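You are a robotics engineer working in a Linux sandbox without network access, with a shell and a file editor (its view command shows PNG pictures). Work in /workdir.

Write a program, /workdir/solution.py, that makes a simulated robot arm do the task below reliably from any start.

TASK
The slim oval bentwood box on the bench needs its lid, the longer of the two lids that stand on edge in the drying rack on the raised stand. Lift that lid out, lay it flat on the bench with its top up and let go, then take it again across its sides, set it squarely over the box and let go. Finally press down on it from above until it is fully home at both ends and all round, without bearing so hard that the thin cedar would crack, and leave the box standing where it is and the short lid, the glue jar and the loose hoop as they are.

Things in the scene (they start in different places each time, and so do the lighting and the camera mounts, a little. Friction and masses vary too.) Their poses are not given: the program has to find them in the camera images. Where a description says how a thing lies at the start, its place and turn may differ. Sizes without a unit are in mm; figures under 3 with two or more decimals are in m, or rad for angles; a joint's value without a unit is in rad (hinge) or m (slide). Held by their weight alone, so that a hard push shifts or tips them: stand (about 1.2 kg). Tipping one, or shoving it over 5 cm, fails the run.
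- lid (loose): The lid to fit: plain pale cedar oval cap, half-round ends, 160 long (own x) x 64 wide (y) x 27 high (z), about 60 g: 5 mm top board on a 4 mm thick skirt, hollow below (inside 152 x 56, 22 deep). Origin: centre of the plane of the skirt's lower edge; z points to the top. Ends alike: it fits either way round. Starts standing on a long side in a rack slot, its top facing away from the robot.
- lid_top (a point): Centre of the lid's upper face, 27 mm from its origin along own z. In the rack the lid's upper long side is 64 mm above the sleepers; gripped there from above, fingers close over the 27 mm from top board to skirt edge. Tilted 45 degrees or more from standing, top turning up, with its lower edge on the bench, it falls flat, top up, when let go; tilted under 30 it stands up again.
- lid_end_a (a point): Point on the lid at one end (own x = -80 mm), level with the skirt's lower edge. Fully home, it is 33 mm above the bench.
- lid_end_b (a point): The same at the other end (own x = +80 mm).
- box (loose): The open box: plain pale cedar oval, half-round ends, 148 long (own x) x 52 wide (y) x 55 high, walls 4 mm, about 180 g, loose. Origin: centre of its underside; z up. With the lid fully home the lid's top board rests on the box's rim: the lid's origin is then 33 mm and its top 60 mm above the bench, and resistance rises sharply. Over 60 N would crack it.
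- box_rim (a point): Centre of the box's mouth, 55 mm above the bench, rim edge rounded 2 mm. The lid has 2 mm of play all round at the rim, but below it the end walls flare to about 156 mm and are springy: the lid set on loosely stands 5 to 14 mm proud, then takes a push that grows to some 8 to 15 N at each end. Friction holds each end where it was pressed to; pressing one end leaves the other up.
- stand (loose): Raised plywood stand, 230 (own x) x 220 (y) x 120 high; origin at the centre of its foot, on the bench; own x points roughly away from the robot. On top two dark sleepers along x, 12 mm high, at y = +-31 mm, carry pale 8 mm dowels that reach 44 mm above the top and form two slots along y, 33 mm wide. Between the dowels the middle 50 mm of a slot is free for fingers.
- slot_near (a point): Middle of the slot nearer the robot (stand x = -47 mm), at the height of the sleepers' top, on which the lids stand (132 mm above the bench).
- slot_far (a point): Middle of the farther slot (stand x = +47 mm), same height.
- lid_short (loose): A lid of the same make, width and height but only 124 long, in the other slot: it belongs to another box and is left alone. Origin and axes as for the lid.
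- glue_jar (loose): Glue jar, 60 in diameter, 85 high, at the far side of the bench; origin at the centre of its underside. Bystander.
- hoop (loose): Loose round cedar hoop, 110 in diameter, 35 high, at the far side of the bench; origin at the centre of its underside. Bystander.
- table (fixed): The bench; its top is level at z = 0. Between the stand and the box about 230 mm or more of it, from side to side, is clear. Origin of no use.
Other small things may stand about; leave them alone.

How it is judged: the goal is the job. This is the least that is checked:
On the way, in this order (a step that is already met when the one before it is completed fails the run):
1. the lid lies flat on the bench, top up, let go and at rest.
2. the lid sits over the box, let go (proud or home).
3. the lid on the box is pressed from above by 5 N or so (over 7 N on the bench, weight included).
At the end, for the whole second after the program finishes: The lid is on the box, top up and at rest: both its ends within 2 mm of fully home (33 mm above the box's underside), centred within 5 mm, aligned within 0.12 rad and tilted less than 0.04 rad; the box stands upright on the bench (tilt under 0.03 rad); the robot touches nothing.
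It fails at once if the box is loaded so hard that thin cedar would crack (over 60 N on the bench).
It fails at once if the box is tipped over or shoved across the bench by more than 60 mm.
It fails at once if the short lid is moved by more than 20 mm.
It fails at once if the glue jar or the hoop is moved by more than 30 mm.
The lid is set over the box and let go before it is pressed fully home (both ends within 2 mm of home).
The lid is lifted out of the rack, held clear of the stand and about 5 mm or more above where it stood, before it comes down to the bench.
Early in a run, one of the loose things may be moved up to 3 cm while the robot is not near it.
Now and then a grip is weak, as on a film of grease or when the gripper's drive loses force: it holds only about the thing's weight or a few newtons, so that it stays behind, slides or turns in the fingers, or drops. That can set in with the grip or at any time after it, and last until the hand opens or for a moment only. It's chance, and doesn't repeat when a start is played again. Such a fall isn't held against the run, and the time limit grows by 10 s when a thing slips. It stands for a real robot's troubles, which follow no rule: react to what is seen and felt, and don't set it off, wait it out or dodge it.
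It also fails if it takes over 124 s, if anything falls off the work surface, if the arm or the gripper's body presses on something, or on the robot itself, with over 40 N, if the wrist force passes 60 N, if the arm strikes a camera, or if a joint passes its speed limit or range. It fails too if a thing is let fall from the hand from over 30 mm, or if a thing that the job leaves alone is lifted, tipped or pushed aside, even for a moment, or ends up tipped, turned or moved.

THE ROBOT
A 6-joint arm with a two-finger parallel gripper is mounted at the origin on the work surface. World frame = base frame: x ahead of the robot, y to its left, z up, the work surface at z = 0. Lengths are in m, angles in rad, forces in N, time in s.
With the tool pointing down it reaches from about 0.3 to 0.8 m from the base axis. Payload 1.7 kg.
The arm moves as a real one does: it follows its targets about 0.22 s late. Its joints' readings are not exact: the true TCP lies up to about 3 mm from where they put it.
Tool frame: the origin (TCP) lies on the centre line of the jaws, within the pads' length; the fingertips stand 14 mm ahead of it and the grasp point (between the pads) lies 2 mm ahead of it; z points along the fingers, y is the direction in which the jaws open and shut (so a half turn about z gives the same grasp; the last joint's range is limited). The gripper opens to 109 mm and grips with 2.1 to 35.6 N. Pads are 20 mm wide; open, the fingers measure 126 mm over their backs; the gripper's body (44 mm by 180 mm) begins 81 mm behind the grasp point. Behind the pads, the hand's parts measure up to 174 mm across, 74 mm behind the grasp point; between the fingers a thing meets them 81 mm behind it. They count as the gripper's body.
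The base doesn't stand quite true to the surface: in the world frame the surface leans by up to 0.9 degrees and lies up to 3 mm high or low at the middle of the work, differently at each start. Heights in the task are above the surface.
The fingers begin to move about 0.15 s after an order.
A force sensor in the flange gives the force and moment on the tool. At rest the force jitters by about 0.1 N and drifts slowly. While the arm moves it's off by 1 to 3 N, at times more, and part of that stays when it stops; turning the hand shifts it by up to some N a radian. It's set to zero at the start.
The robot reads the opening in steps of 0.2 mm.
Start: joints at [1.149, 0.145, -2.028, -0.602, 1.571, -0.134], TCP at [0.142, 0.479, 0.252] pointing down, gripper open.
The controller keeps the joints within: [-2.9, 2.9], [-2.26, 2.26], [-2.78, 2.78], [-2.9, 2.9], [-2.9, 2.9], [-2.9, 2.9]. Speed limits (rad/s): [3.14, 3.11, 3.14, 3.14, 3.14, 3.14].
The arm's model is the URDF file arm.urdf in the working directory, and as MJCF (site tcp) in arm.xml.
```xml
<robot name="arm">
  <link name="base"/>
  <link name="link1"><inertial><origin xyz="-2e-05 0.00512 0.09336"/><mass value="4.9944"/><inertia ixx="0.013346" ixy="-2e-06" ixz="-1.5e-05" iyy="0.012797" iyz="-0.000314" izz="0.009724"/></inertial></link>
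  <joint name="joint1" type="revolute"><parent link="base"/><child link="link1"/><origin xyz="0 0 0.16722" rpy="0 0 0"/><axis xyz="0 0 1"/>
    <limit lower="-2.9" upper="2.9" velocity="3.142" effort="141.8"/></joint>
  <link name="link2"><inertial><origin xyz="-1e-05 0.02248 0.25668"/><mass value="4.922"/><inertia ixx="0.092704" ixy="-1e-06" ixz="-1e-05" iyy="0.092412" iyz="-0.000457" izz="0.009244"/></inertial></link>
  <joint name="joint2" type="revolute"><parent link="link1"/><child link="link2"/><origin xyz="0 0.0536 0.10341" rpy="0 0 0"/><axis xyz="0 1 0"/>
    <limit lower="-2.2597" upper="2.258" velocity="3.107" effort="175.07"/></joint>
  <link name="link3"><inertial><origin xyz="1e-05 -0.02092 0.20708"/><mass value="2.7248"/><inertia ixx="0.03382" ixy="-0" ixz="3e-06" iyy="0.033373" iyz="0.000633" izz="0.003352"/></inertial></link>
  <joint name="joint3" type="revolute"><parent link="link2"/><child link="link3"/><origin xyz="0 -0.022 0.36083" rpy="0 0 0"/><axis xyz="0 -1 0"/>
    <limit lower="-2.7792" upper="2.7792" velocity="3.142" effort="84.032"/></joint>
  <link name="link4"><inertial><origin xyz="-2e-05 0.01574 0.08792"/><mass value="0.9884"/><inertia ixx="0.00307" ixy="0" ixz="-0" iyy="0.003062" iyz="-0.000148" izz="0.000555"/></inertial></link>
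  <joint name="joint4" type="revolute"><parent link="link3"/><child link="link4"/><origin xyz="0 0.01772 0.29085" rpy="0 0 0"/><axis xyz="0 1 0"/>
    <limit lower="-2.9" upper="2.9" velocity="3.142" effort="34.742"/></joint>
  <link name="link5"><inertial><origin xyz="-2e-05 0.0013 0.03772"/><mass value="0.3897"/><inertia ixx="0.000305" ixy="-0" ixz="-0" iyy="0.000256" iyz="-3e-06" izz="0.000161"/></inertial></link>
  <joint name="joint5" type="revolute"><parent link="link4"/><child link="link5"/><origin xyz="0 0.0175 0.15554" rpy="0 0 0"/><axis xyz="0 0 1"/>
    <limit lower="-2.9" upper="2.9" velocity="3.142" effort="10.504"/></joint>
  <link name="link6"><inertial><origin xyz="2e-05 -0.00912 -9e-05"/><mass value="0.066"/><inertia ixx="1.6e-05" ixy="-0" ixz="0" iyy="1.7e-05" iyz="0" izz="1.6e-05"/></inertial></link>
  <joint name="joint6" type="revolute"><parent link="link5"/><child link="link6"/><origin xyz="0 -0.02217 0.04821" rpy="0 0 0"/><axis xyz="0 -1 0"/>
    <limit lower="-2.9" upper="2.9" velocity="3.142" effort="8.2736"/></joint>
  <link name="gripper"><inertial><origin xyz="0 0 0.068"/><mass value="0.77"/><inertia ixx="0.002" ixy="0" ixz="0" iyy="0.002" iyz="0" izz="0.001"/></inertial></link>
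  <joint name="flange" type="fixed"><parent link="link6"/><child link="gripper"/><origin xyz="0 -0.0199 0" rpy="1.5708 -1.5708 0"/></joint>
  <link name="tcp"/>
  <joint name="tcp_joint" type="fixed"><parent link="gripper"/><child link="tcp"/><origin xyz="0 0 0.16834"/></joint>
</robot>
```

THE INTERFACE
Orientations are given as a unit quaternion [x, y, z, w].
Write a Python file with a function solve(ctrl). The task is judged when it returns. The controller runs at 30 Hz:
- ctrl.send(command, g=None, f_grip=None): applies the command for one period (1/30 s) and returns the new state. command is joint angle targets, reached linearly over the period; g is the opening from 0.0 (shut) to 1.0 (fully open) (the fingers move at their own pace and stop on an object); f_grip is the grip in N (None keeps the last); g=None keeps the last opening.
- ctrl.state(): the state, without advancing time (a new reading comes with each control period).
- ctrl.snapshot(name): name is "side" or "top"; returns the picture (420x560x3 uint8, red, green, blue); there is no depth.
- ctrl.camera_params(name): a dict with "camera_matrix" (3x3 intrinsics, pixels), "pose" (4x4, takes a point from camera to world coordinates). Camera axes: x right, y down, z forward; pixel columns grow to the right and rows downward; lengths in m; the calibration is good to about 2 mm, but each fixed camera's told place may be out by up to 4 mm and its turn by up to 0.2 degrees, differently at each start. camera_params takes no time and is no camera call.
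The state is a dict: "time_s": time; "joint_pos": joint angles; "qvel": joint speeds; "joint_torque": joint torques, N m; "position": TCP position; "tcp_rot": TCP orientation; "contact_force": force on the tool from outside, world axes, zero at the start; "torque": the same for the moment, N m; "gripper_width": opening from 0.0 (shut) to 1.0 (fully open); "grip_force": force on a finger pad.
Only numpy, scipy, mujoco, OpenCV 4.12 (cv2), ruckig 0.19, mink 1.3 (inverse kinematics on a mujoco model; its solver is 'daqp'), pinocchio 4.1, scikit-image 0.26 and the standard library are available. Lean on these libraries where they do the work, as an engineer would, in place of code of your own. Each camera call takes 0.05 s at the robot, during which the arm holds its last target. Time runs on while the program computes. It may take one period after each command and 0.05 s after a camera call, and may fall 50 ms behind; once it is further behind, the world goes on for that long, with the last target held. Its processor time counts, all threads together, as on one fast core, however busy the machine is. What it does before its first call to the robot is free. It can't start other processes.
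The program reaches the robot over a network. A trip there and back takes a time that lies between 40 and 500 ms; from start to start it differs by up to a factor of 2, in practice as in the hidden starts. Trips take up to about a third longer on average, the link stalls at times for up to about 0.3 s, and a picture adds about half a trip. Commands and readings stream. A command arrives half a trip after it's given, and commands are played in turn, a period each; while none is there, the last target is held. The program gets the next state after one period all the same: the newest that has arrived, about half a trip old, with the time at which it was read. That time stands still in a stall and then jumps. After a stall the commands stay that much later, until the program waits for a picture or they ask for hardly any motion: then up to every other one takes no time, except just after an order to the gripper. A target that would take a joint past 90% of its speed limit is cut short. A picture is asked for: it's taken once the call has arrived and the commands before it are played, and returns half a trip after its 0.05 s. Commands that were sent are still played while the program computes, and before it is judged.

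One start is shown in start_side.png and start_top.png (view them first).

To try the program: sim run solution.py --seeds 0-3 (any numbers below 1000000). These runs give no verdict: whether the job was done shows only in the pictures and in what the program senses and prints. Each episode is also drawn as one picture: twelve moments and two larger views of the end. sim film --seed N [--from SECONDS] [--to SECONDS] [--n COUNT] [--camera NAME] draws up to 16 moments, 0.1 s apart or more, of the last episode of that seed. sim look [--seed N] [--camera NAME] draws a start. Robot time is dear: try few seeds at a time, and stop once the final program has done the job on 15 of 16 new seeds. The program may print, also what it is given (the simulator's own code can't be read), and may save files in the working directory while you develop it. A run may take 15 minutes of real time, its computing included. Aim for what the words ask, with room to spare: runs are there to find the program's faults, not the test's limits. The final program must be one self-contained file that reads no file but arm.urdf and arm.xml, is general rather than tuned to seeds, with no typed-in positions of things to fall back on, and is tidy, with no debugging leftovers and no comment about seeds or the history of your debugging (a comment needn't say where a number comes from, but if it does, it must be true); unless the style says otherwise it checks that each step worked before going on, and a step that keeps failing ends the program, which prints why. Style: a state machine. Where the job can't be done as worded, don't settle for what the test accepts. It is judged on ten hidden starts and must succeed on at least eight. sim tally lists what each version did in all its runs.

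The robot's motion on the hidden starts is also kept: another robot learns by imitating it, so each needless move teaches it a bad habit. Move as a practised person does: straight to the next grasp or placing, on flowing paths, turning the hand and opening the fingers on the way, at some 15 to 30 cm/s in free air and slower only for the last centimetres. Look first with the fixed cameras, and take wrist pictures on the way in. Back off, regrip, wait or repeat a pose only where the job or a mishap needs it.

```bash
cd /workdir; ls -la; cat arm.xml; sim --help; nproc
```

View /workdir/start_side.png

View /workdir/start_top.png

```text
total 676
drwxr-xr-x  3 agent agent   4096 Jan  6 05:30 .
drwxr-xr-x 23 root  root    4096 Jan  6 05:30 ..
-rw-r--r--  1 agent agent   3046 Jan  1  1970 arm.urdf
-rw-r--r--  1 agent agent   2083 Jan  1  1970 arm.xml
drwxr-xr-x  2 agent agent   4096 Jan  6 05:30 pics
-rw-r--r--  1 agent agent 316734 Jan  1  1970 start_side.png
-rw-r--r--  1 agent agent 350590 Jan  1  1970 start_top.png
<mujoco model="arm">
  <compiler angle="radian" eulerseq="XYZ"/>
  <worldbody>
    <body name="link1" pos="0 0 0.16722" euler="0 0 0">
      <joint name="joint1" axis="0 0 1" range="-2.9 2.9" armature="4.03"/>
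      <inertial pos="-2e-05 0.00512 0.09336" mass="4.9944" fullinertia="0.013346 0.012797 0.009724 -2e-06 -1.5e-05 -0.000314"/>
      <body name="link2" pos="0 0.0536 0.10341" euler="0 0 0">
        <joint name="joint2" axis="0 1 0" range="-2.2597 2.258" armature="6.58"/>
        <inertial pos="-1e-05 0.02248 0.25668" mass="4.922" fullinertia="0.092704 0.092412 0.009244 -1e-06 -1e-05 -0.000457"/>
        <body name="link3" pos="0 -0.022 0.36083" euler="0 0 0">
          <joint name="joint3" axis="0 -1 0" range="-2.7792 2.7792" armature="1.37"/>
          <inertial pos="1e-05 -0.02092 0.20708" mass="2.7248" fullinertia="0.03382 0.033373 0.003352 -0 3e-06 0.000633"/>
          <body name="link4" pos="0 0.01772 0.29085" euler="0 0 0">
            <joint name="joint4" axis="0 1 0" range="-2.9 2.9" armature="0.226"/>
            <inertial pos="-2e-05 0.01574 0.08792" mass="0.9884" fullinertia="0.00307 0.003062 0.000555 0 -0 -0.000148"/>
            <body name="link5" pos="0 0.0175 0.15554" euler="0 0 0">
              <joint name="joint5" axis="0 0 1" range="-2.9 2.9" armature="0.0662"/>
              <inertial pos="-2e-05 0.0013 0.03772" mass="0.3897" fullinertia="0.000305 0.000256 0.000161 -0 -0 -3e-06"/>
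              <body name="link6" pos="0 -0.02217 0.04821" euler="0 0 0">
                <joint name="joint6" axis="0 -1 0" range="-2.9 2.9" armature="0.0197"/>
                <inertial pos="2e-05 -0.00912 -9e-05" mass="0.066" fullinertia="1.6e-05 1.7e-05 1.6e-05 -0 0 0"/>
                <body name="gripper" pos="0 -0.0199 0" euler="1.5708 -1.5708 0">
                  <inertial pos="0 0 0.068" mass="0.77" diaginertia="0.002 0.002 0.001"/>
                  <site name="tcp" pos="0 0 0.16834"/>
                </body>
              </body>
            </body>
          </body>
        </body>
      </body>
    </body>
  </worldbody>
</mujoco>usage: sim [-h] {run,look,film,tally} ...

positional arguments:
  {run,look,film,tally}

options:
  -h, --help            show this help message and exit
4
```

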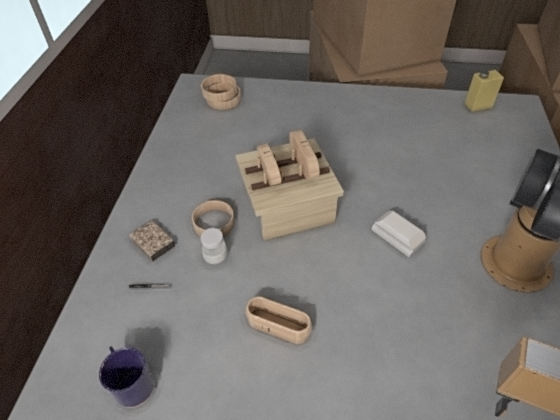

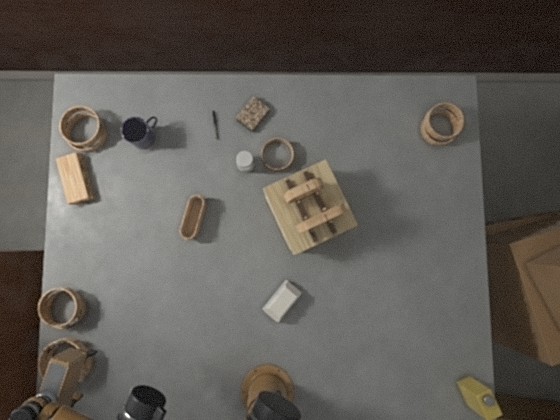

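```bash
cd /workdir; for c in run look film tally; do sim $c --help; done; ls pics; sim look --seed 1; ls pics; python -c "import sys;print(sys.version)"; pip list 2>/dev/null
```

```text
usage: sim run [-h] [--seeds SEEDS] [--film] program

positional arguments:
  program

options:
  -h, --help     show this help message and exit
  --seeds SEEDS
  --film
usage: sim look [-h] [--seed SEED] [--camera CAMERA]

options:
  -h, --help       show this help message and exit
  --seed SEED
  --camera CAMERA
usage: sim film [-h] [--seed SEED] [--from START] [--to STOP] [--n N]
                [--camera CAMERA]

options:
  -h, --help       show this help message and exit
  --seed SEED
  --from START
  --to STOP
  --n N
  --camera CAMERA
usage: sim tally [-h] [program]

positional arguments:
  program

options:
  -h, --help  show this help message and exit
picture: /workdir/pics/look_1.png
look_1.png
3.13.15 (main, Aug  5 2026, 12:25:43) [GCC 15.3.0]
```

```bash
cd /workdir; mkdir -p data; cat > probe.py <<'E'
import numpy as np, pickle, time, os
def solve(ctrl):
    d={}
    s=ctrl.state()
    for n in ("side","top"):
        d[n]=[ctrl.snapshot(n) for _ in range(2)]; d[n+"_p"]=ctrl.camera_params(n)
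        print(n,d[n+"_p"],ctrl.state()["time_s"])
    print(s)
    k=len(os.listdir("/workdir/data"))
    pickle.dump(d,open(f"/workdir/data/{time.time():.3f}.pkl","wb"))
E
time sim run probe.py --seeds 0-1; ls data pics
```

View /workdir/pics/look_1.png

```text
seed 0: ran (3.03 s)
  peaks (forces smoothed over 0.04 s; joint_speed as a share of its limit): {'wrist_N': 0.09, 'joint_speed': 0.0}
  printed:
    side {'camera_matrix': array([[467.46412617,   0.        , 283.31450267],
           [  0.        , 467.46412617, 207.28698798],
           [  0.        ,   0.        ,   1.        ]]), 'pose': array([[-0.9853043 , -0.12457719,  0.11685869,  0.46001249],
           [-0.17074947,  0.73630924, -0.65474676,  0.75697733],
           [-0.00447762, -0.66507836, -0.74676015,  0.987104  ],
           [ 0.        ,  0.        ,  0.        ,  1.        ]])} 0.7167
    top {'camera_matrix': array([[371.36440035,   0.        , 271.06238079],
           [  0.        , 371.36440035, 207.09882712],
           [  0.        ,   0.        ,   1.        ]]), 'pose': array([[ 0.01249489, -0.99500739,  0.09901599,  0.47815064],
           [-0.99988453, -0.01157653,  0.00984402, -0.01261504],
           [-0.00864861, -0.09912756, -0.99503715,  1.26927473],
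           [ 0.        ,  0.        ,  0.        ,  1.        ]])} 1.5833
    {'time_s': 0.0, 'joint_pos': array([ 1.14899007,  0.1456061 , -2.02906279, -0.60192573,  1.57080121,
           -0.13402881]), 'qvel': array([ 0.0005056 , -0.00022905, -0.00124379, -0.00100846, -0.00120519,
            0.00014117]), 'joint_torque': array([-1.09533666e-02, -2.46816766e+01,  1.70880423e+01, -3.18390504e+00,
           -4.56291759e-03,  8.31385454e-03]), 'position': array([0.14173611, 0.47906634, 0.25168085]), 'tcp_rot': array([ 8.01193035e-01,  5.98405192e-01, -8.51924146e-04,  4.70922414e-04]), 'contact_force': array([0., 0., 0.]), 'torque': array([-3.46508573e-05, -4.87548632e-04,  2.94923238e-04]), 'grip_force': 0.0, 'gripper_width': 1.0000919286633572}
seed 1: ran (2.95 s)
  peaks (forces smoothed over 0.04 s; joint_speed as a share of its limit): {'wrist_N': 0.07, 'joint_speed': 0.0}
  printed:
    side {'camera_matrix': array([[467.46412617,   0.        , 283.31450267],
           [  0.        , 467.46412617, 207.28698798],
           [  0.        ,   0.        ,   1.        ]]), 'pose': array([[-0.99112562, -0.10526891,  0.08116938,  0.4882745 ],
           [-0.13249527,  0.73307031, -0.66712287,  0.76363479],
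           [ 0.01072444, -0.67195713, -0.74051239,  0.97428369],
           [ 0.        ,  0.        ,  0.        ,  1.        ]])} 0.6833
    top {'camera_matrix': array([[371.36440035,   0.        , 271.06238079],
           [  0.        , 371.36440035, 207.09882712],
           [  0.        ,   0.        ,   1.        ]]), 'pose': array([[ 0.0145424 , -0.9958175 ,  0.09019988,  0.49518444],
           [-0.99951619, -0.0169581 , -0.02607329,  0.01893026],
           [ 0.02749385, -0.08977707, -0.99558232,  1.2513192 ],
           [ 0.        ,  0.        ,  0.        ,  1.        ]])} 1.4833
    {'time_s': 0.0, 'joint_pos': array([ 1.149009  ,  0.14560634, -2.02911751, -0.60193787,  1.57080899,
           -0.13399356]), 'qvel': array([-1.28921383e-04,  1.47735937e-04, -9.44569694e-04, -5.30356580e-05,
            8.37632091e-04,  7.72563644e-04]), 'joint_torque': array([-2.13369513e-01, -2.42962555e+01,  1.30157755e+01, -3.19101737e+00,
            1.23332557e-02,  1.91751772e-02]), 'position': array([0.14171817, 0.47905325, 0.25165897]), 'tcp_rot': array([ 8.01197902e-01,  5.98398640e-01, -8.72514260e-04,  4.77952685e-04]), 'contact_force': array([0., 0., 0.]), 'torque': array([0.00565097, 0.00376709, 0.00212935]), 'grip_force': 0.0, 'gripper_width': 1.0000919286633572}
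2 run
data:
1799213438.283.pkl
1799213438.905.pkl

pics:
look_1.png

real	0m5.599s
user	0m0.028s
sys	0m0.004s
```

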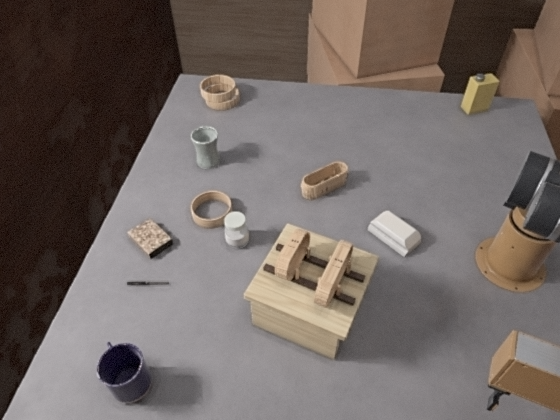

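```bash
cd /workdir; cat > probe.py <<'E'
import numpy as np, pickle, time, os
def solve(ctrl):
    d={}
    for n in ("side","top"):
        d[n]=[ctrl.snapshot(n) for _ in range(2)]; d[n+"_p"]=ctrl.camera_params(n)
    pickle.dump(d,open(f"/workdir/data/new.pkl","wb"))
E
rm data/*; for s in $(seq 0 19); do sim run probe.py --seeds $s | head -1; mv data/new.pkl data/s$s.pkl; done
cat > m.py <<'E'
import pickle,cv2,numpy as np
D=[pickle.load(open(f'data/s{i}.pkl','rb')) for i in range(20)]
for n in('top','side'):
    rows=[np.hstack([D[r*5+c][n][0][70:400,90:450] for c in range(5)]) for r in range(4)]
    cv2.imwrite(f'm_{n}.png',np.vstack(rows)[...,::-1])
for d in D: print(np.round(d['top_p']['pose'][:3,3],3),np.round(d['side_p']['pose'][:3,3],3),(d['top'][0].astype(float)-d['top'][1]).std())
E
python m.py
```

View /workdir/m_top.png

View /workdir/m_side.png

```text
seed 0: ran (3.03 s)
seed 1: ran (2.95 s)
seed 2: ran (2.93 s)
seed 3: ran (2.76 s)
seed 4: ran (3.06 s)
seed 5: ran (2.82 s)
seed 6: ran (2.83 s)
seed 7: ran (2.93 s)
seed 8: ran (3.33 s)
seed 9: ran (2.96 s)
seed 10: ran (2.76 s)
seed 11: ran (2.88 s)
seed 12: ran (2.78 s)
seed 13: ran (3.26 s)
seed 14: ran (3.2 s)
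seed 15: ran (3.18 s)
seed 16: ran (3.59 s)
seed 17: ran (3.78 s)
seed 18: ran (3.23 s)
seed 19: ran (3.16 s)
[ 0.478 -0.013  1.269] [0.46  0.757 0.987] 4.605552670445663
[0.495 0.019 1.251] [0.488 0.764 0.974] 5.7894118929725735
[ 0.472 -0.023  1.248] [0.458 0.762 0.988] 4.752501211775864
[ 0.486 -0.019  1.279] [0.463 0.77  0.969] 5.126356030006547
[ 0.507 -0.008  1.279] [0.461 0.778 0.974] 4.64912501694418
[ 0.483 -0.019  1.281] [0.468 0.75  1.   ] 4.496414654825478
[ 4.880e-01 -1.000e-03  1.251e+00] [0.472 0.785 0.969] 5.025834332634464
[ 0.456 -0.017  1.258] [0.446 0.746 0.98 ] 4.414477795044835
[0.485 0.015 1.283] [0.49  0.785 0.971] 4.603299212615991
[ 0.505 -0.002  1.266] [0.462 0.791 0.973] 4.64054686803225
[ 0.488 -0.015  1.273] [0.481 0.781 0.977] 4.477398907041832
[0.484 0.005 1.28 ] [0.47  0.756 0.973] 4.749659702283915
[0.476 0.02  1.256] [0.469 0.791 0.985] 4.439195025827395
[0.514 0.002 1.278] [0.492 0.762 0.986] 4.7245008171326575
[0.499 0.018 1.258] [0.447 0.762 0.981] 4.992152965281454
[ 0.504 -0.028  1.273] [0.477 0.756 0.979] 4.388734151696741
[0.47  0.006 1.251] [0.458 0.792 0.956] 4.572659710763078
[0.48  0.011 1.279] [0.477 0.758 0.968] 4.474215085183279
[4.93e-01 1.00e-03 1.27e+00] [0.45  0.768 0.96 ] 5.476425052808828
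[ 0.488 -0.011  1.273] [0.46  0.755 0.98 ] 4.692078659694857
```

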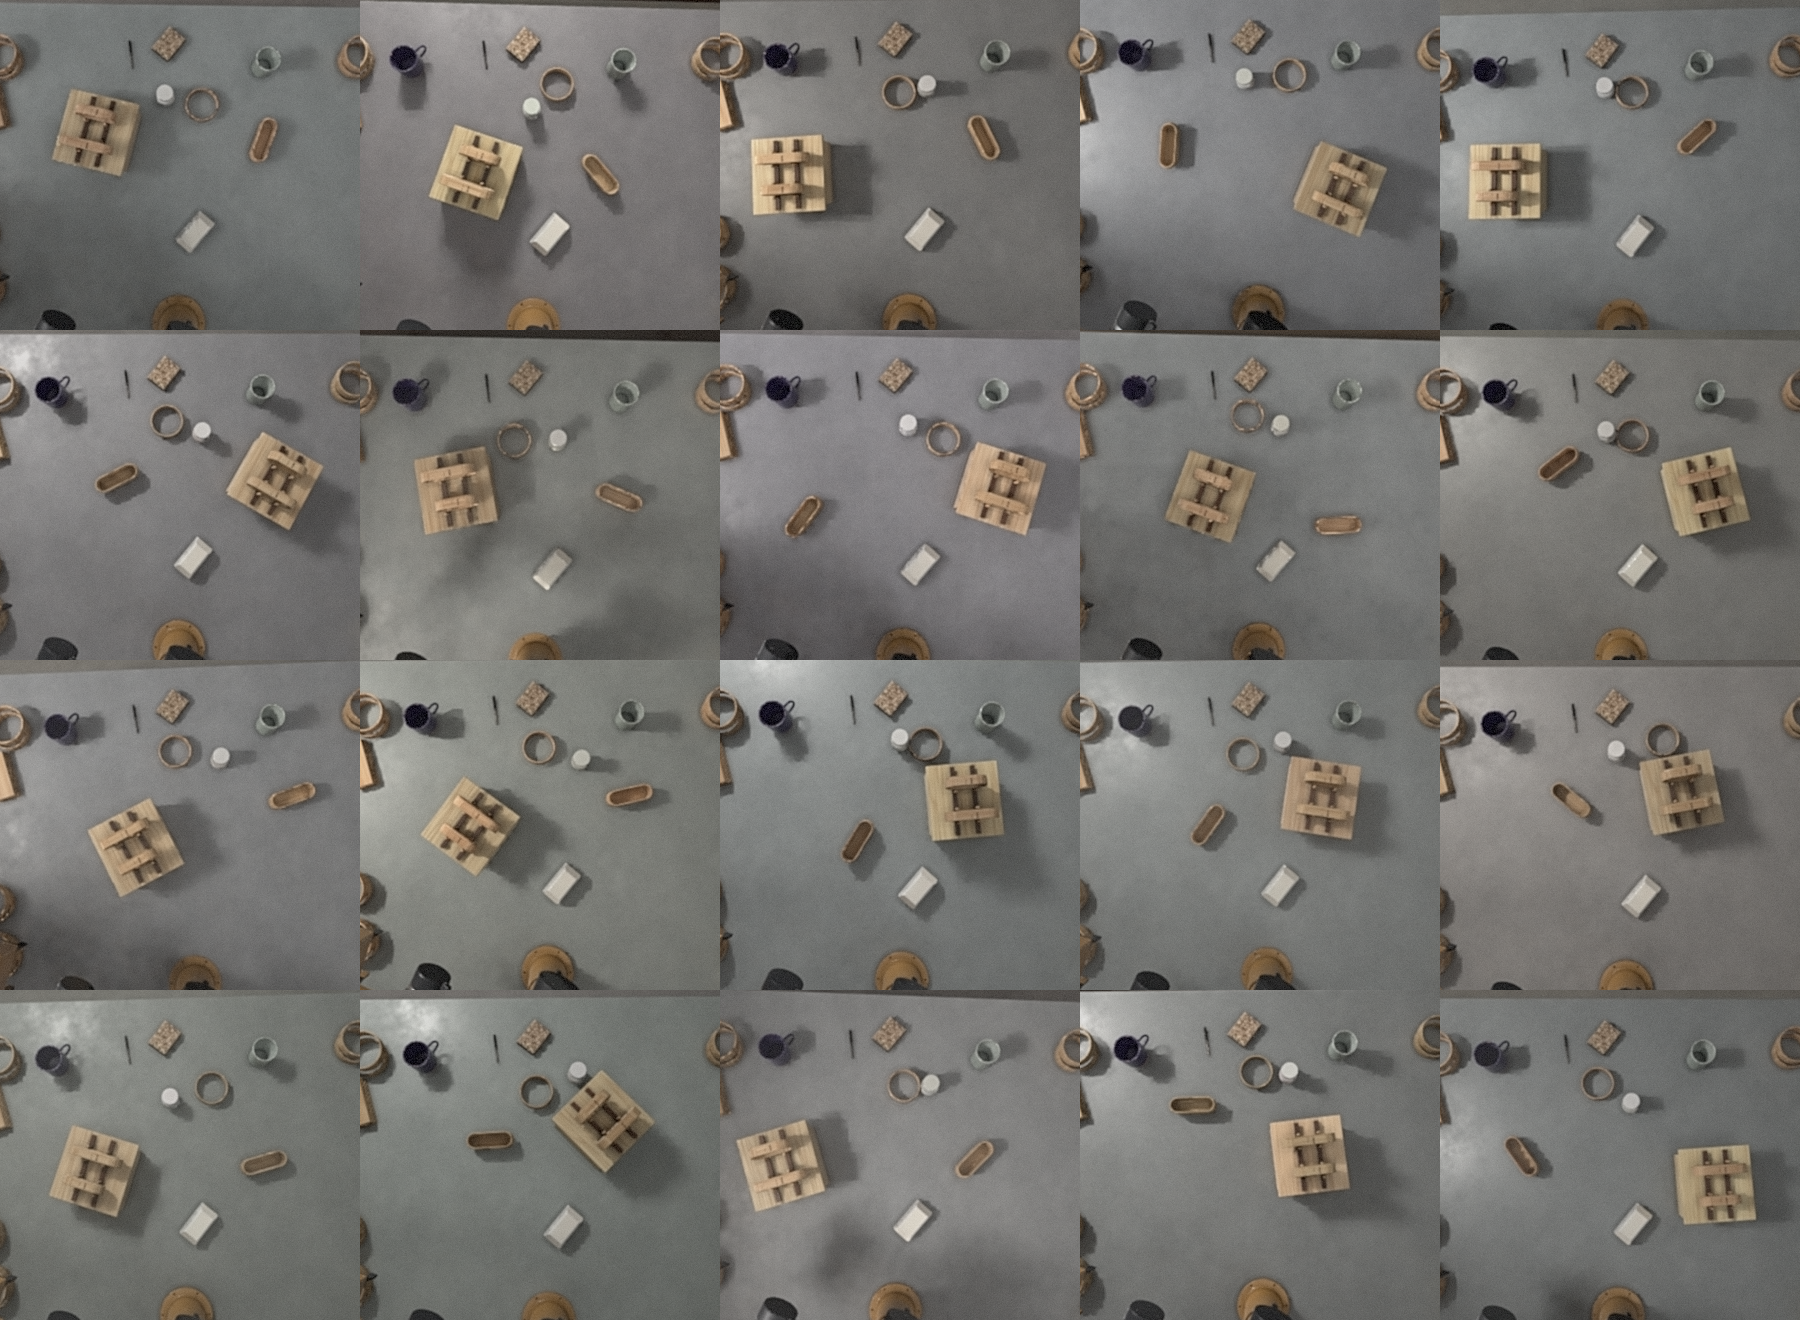

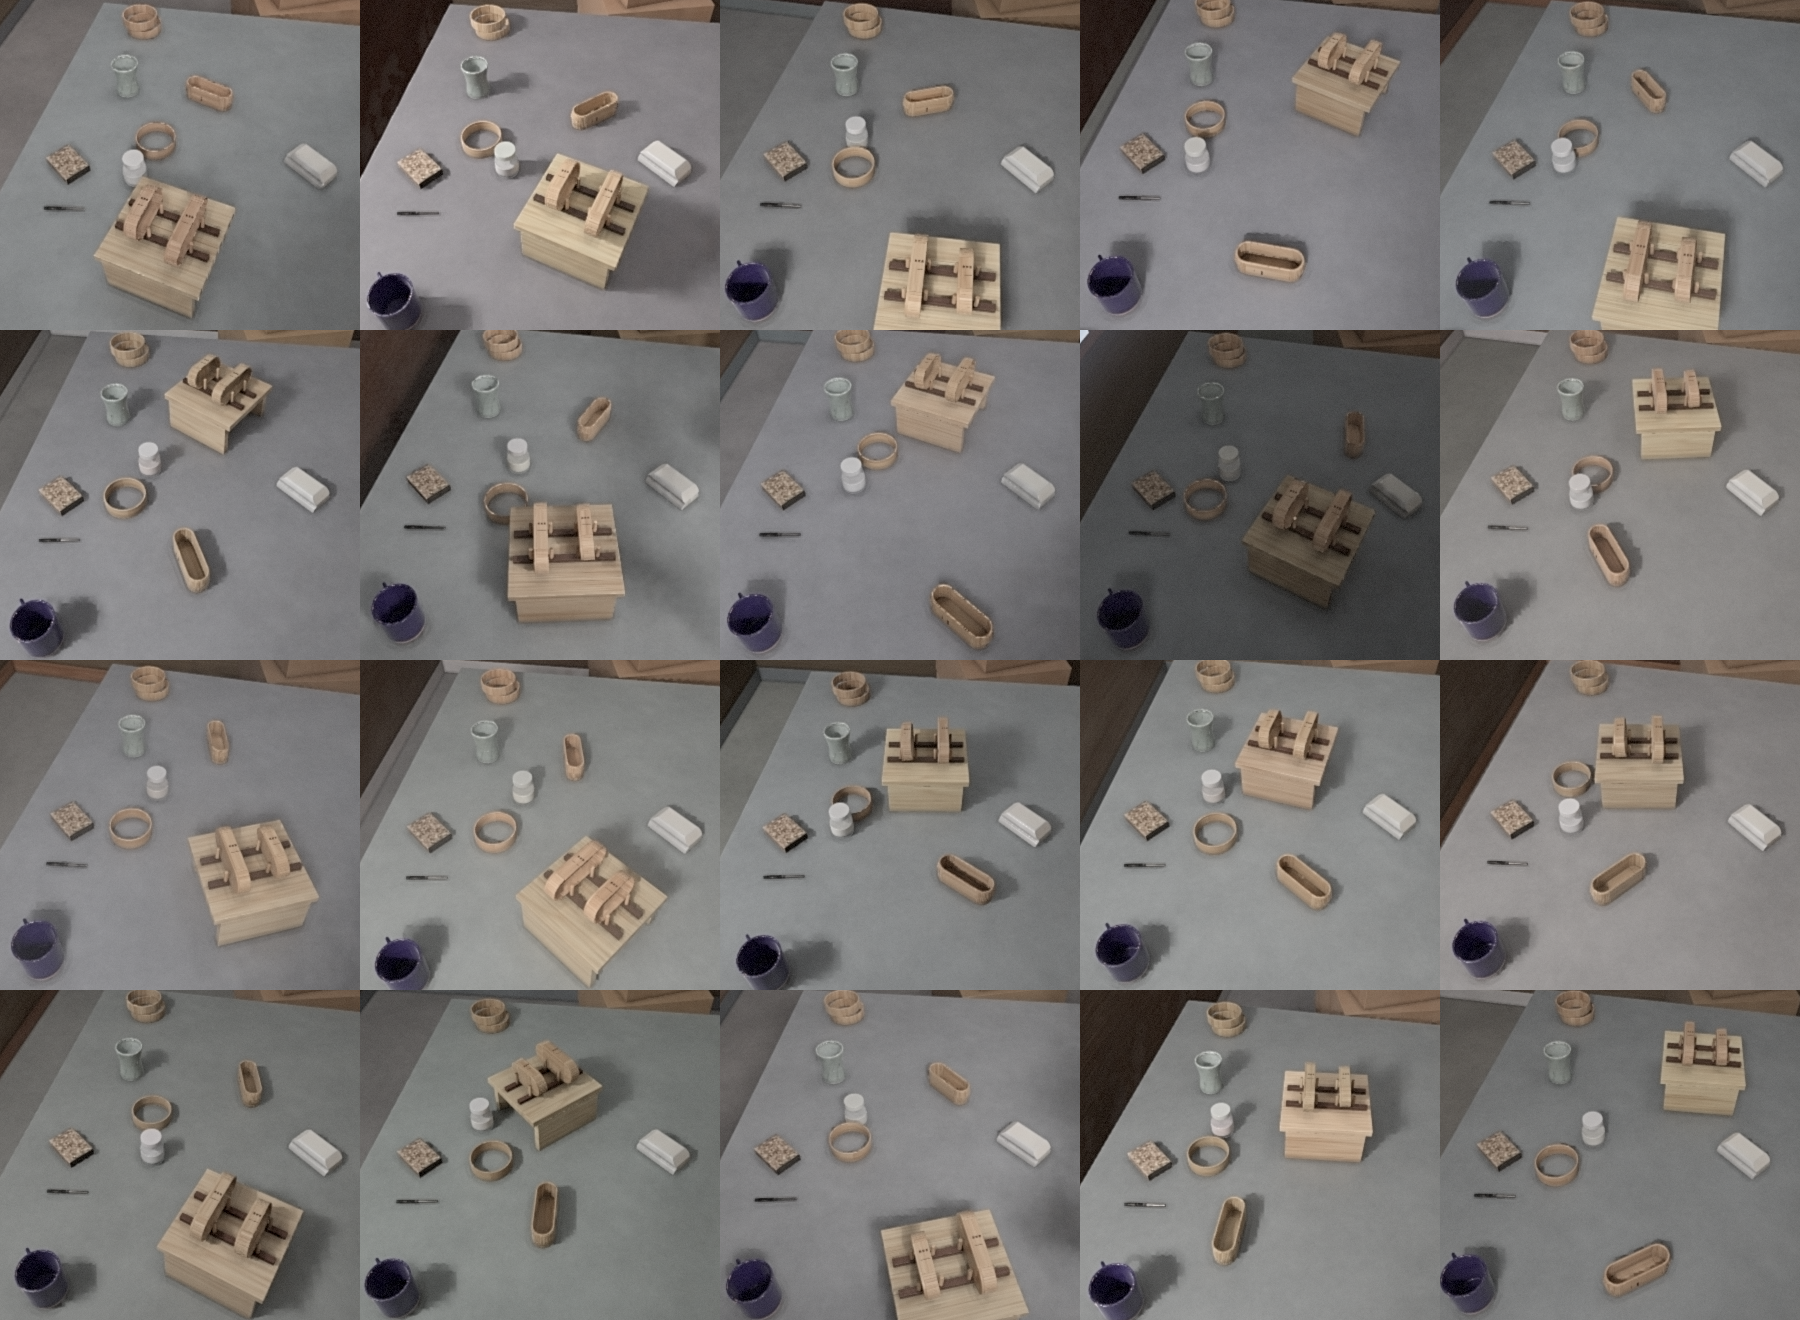

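```bash
cd /workdir; cat > m.py <<'E'
import pickle,cv2,numpy as np
D=[pickle.load(open(f'data/s{i}.pkl','rb')) for i in range(20)]
def ortho(d,n,z,x0,y0,half,res=0.0007):
    K=d[n+'_p']['camera_matrix'];T=np.linalg.inv(d[n+'_p']['pose'])
    g=np.arange(half,-half,-res);X,Y=np.meshgrid(x0+g,y0+g,indexing='ij')
    P=np.stack([X,Y,X*0+z],-1)@T[:3,:3].T+T[:3,3];uv=P@K.T;uv=(uv[...,:2]/uv[...,2:]).astype('f')
    return cv2.remap(d[n][0],uv[...,0],uv[...,1],cv2.INTER_CUBIC)
def cr(i,n,u,v,h=60): return cv2.resize(D[i][n][0][v-h:v+h,u-h:u+h],None,fx=5,fy=5,interpolation=cv2.INTER_CUBIC)
a=np.hstack([cr(0,'top',185,203),cr(0,'side',255,315,75)[75:-75,75:-75],cr(0,'top',353,210)])
b=np.hstack([cr(0,'side',300,163),cr(7,'top',370,228),cr(7,'side',313,138)])
c=np.hstack([cr(7,'top',173,256),cr(7,'side',330,355),cr(8,'side',320,275)])
cv2.imwrite('z.png',np.vstack([a,b,c])[...,::-1])
E
python m.py
```

View /workdir/z.png

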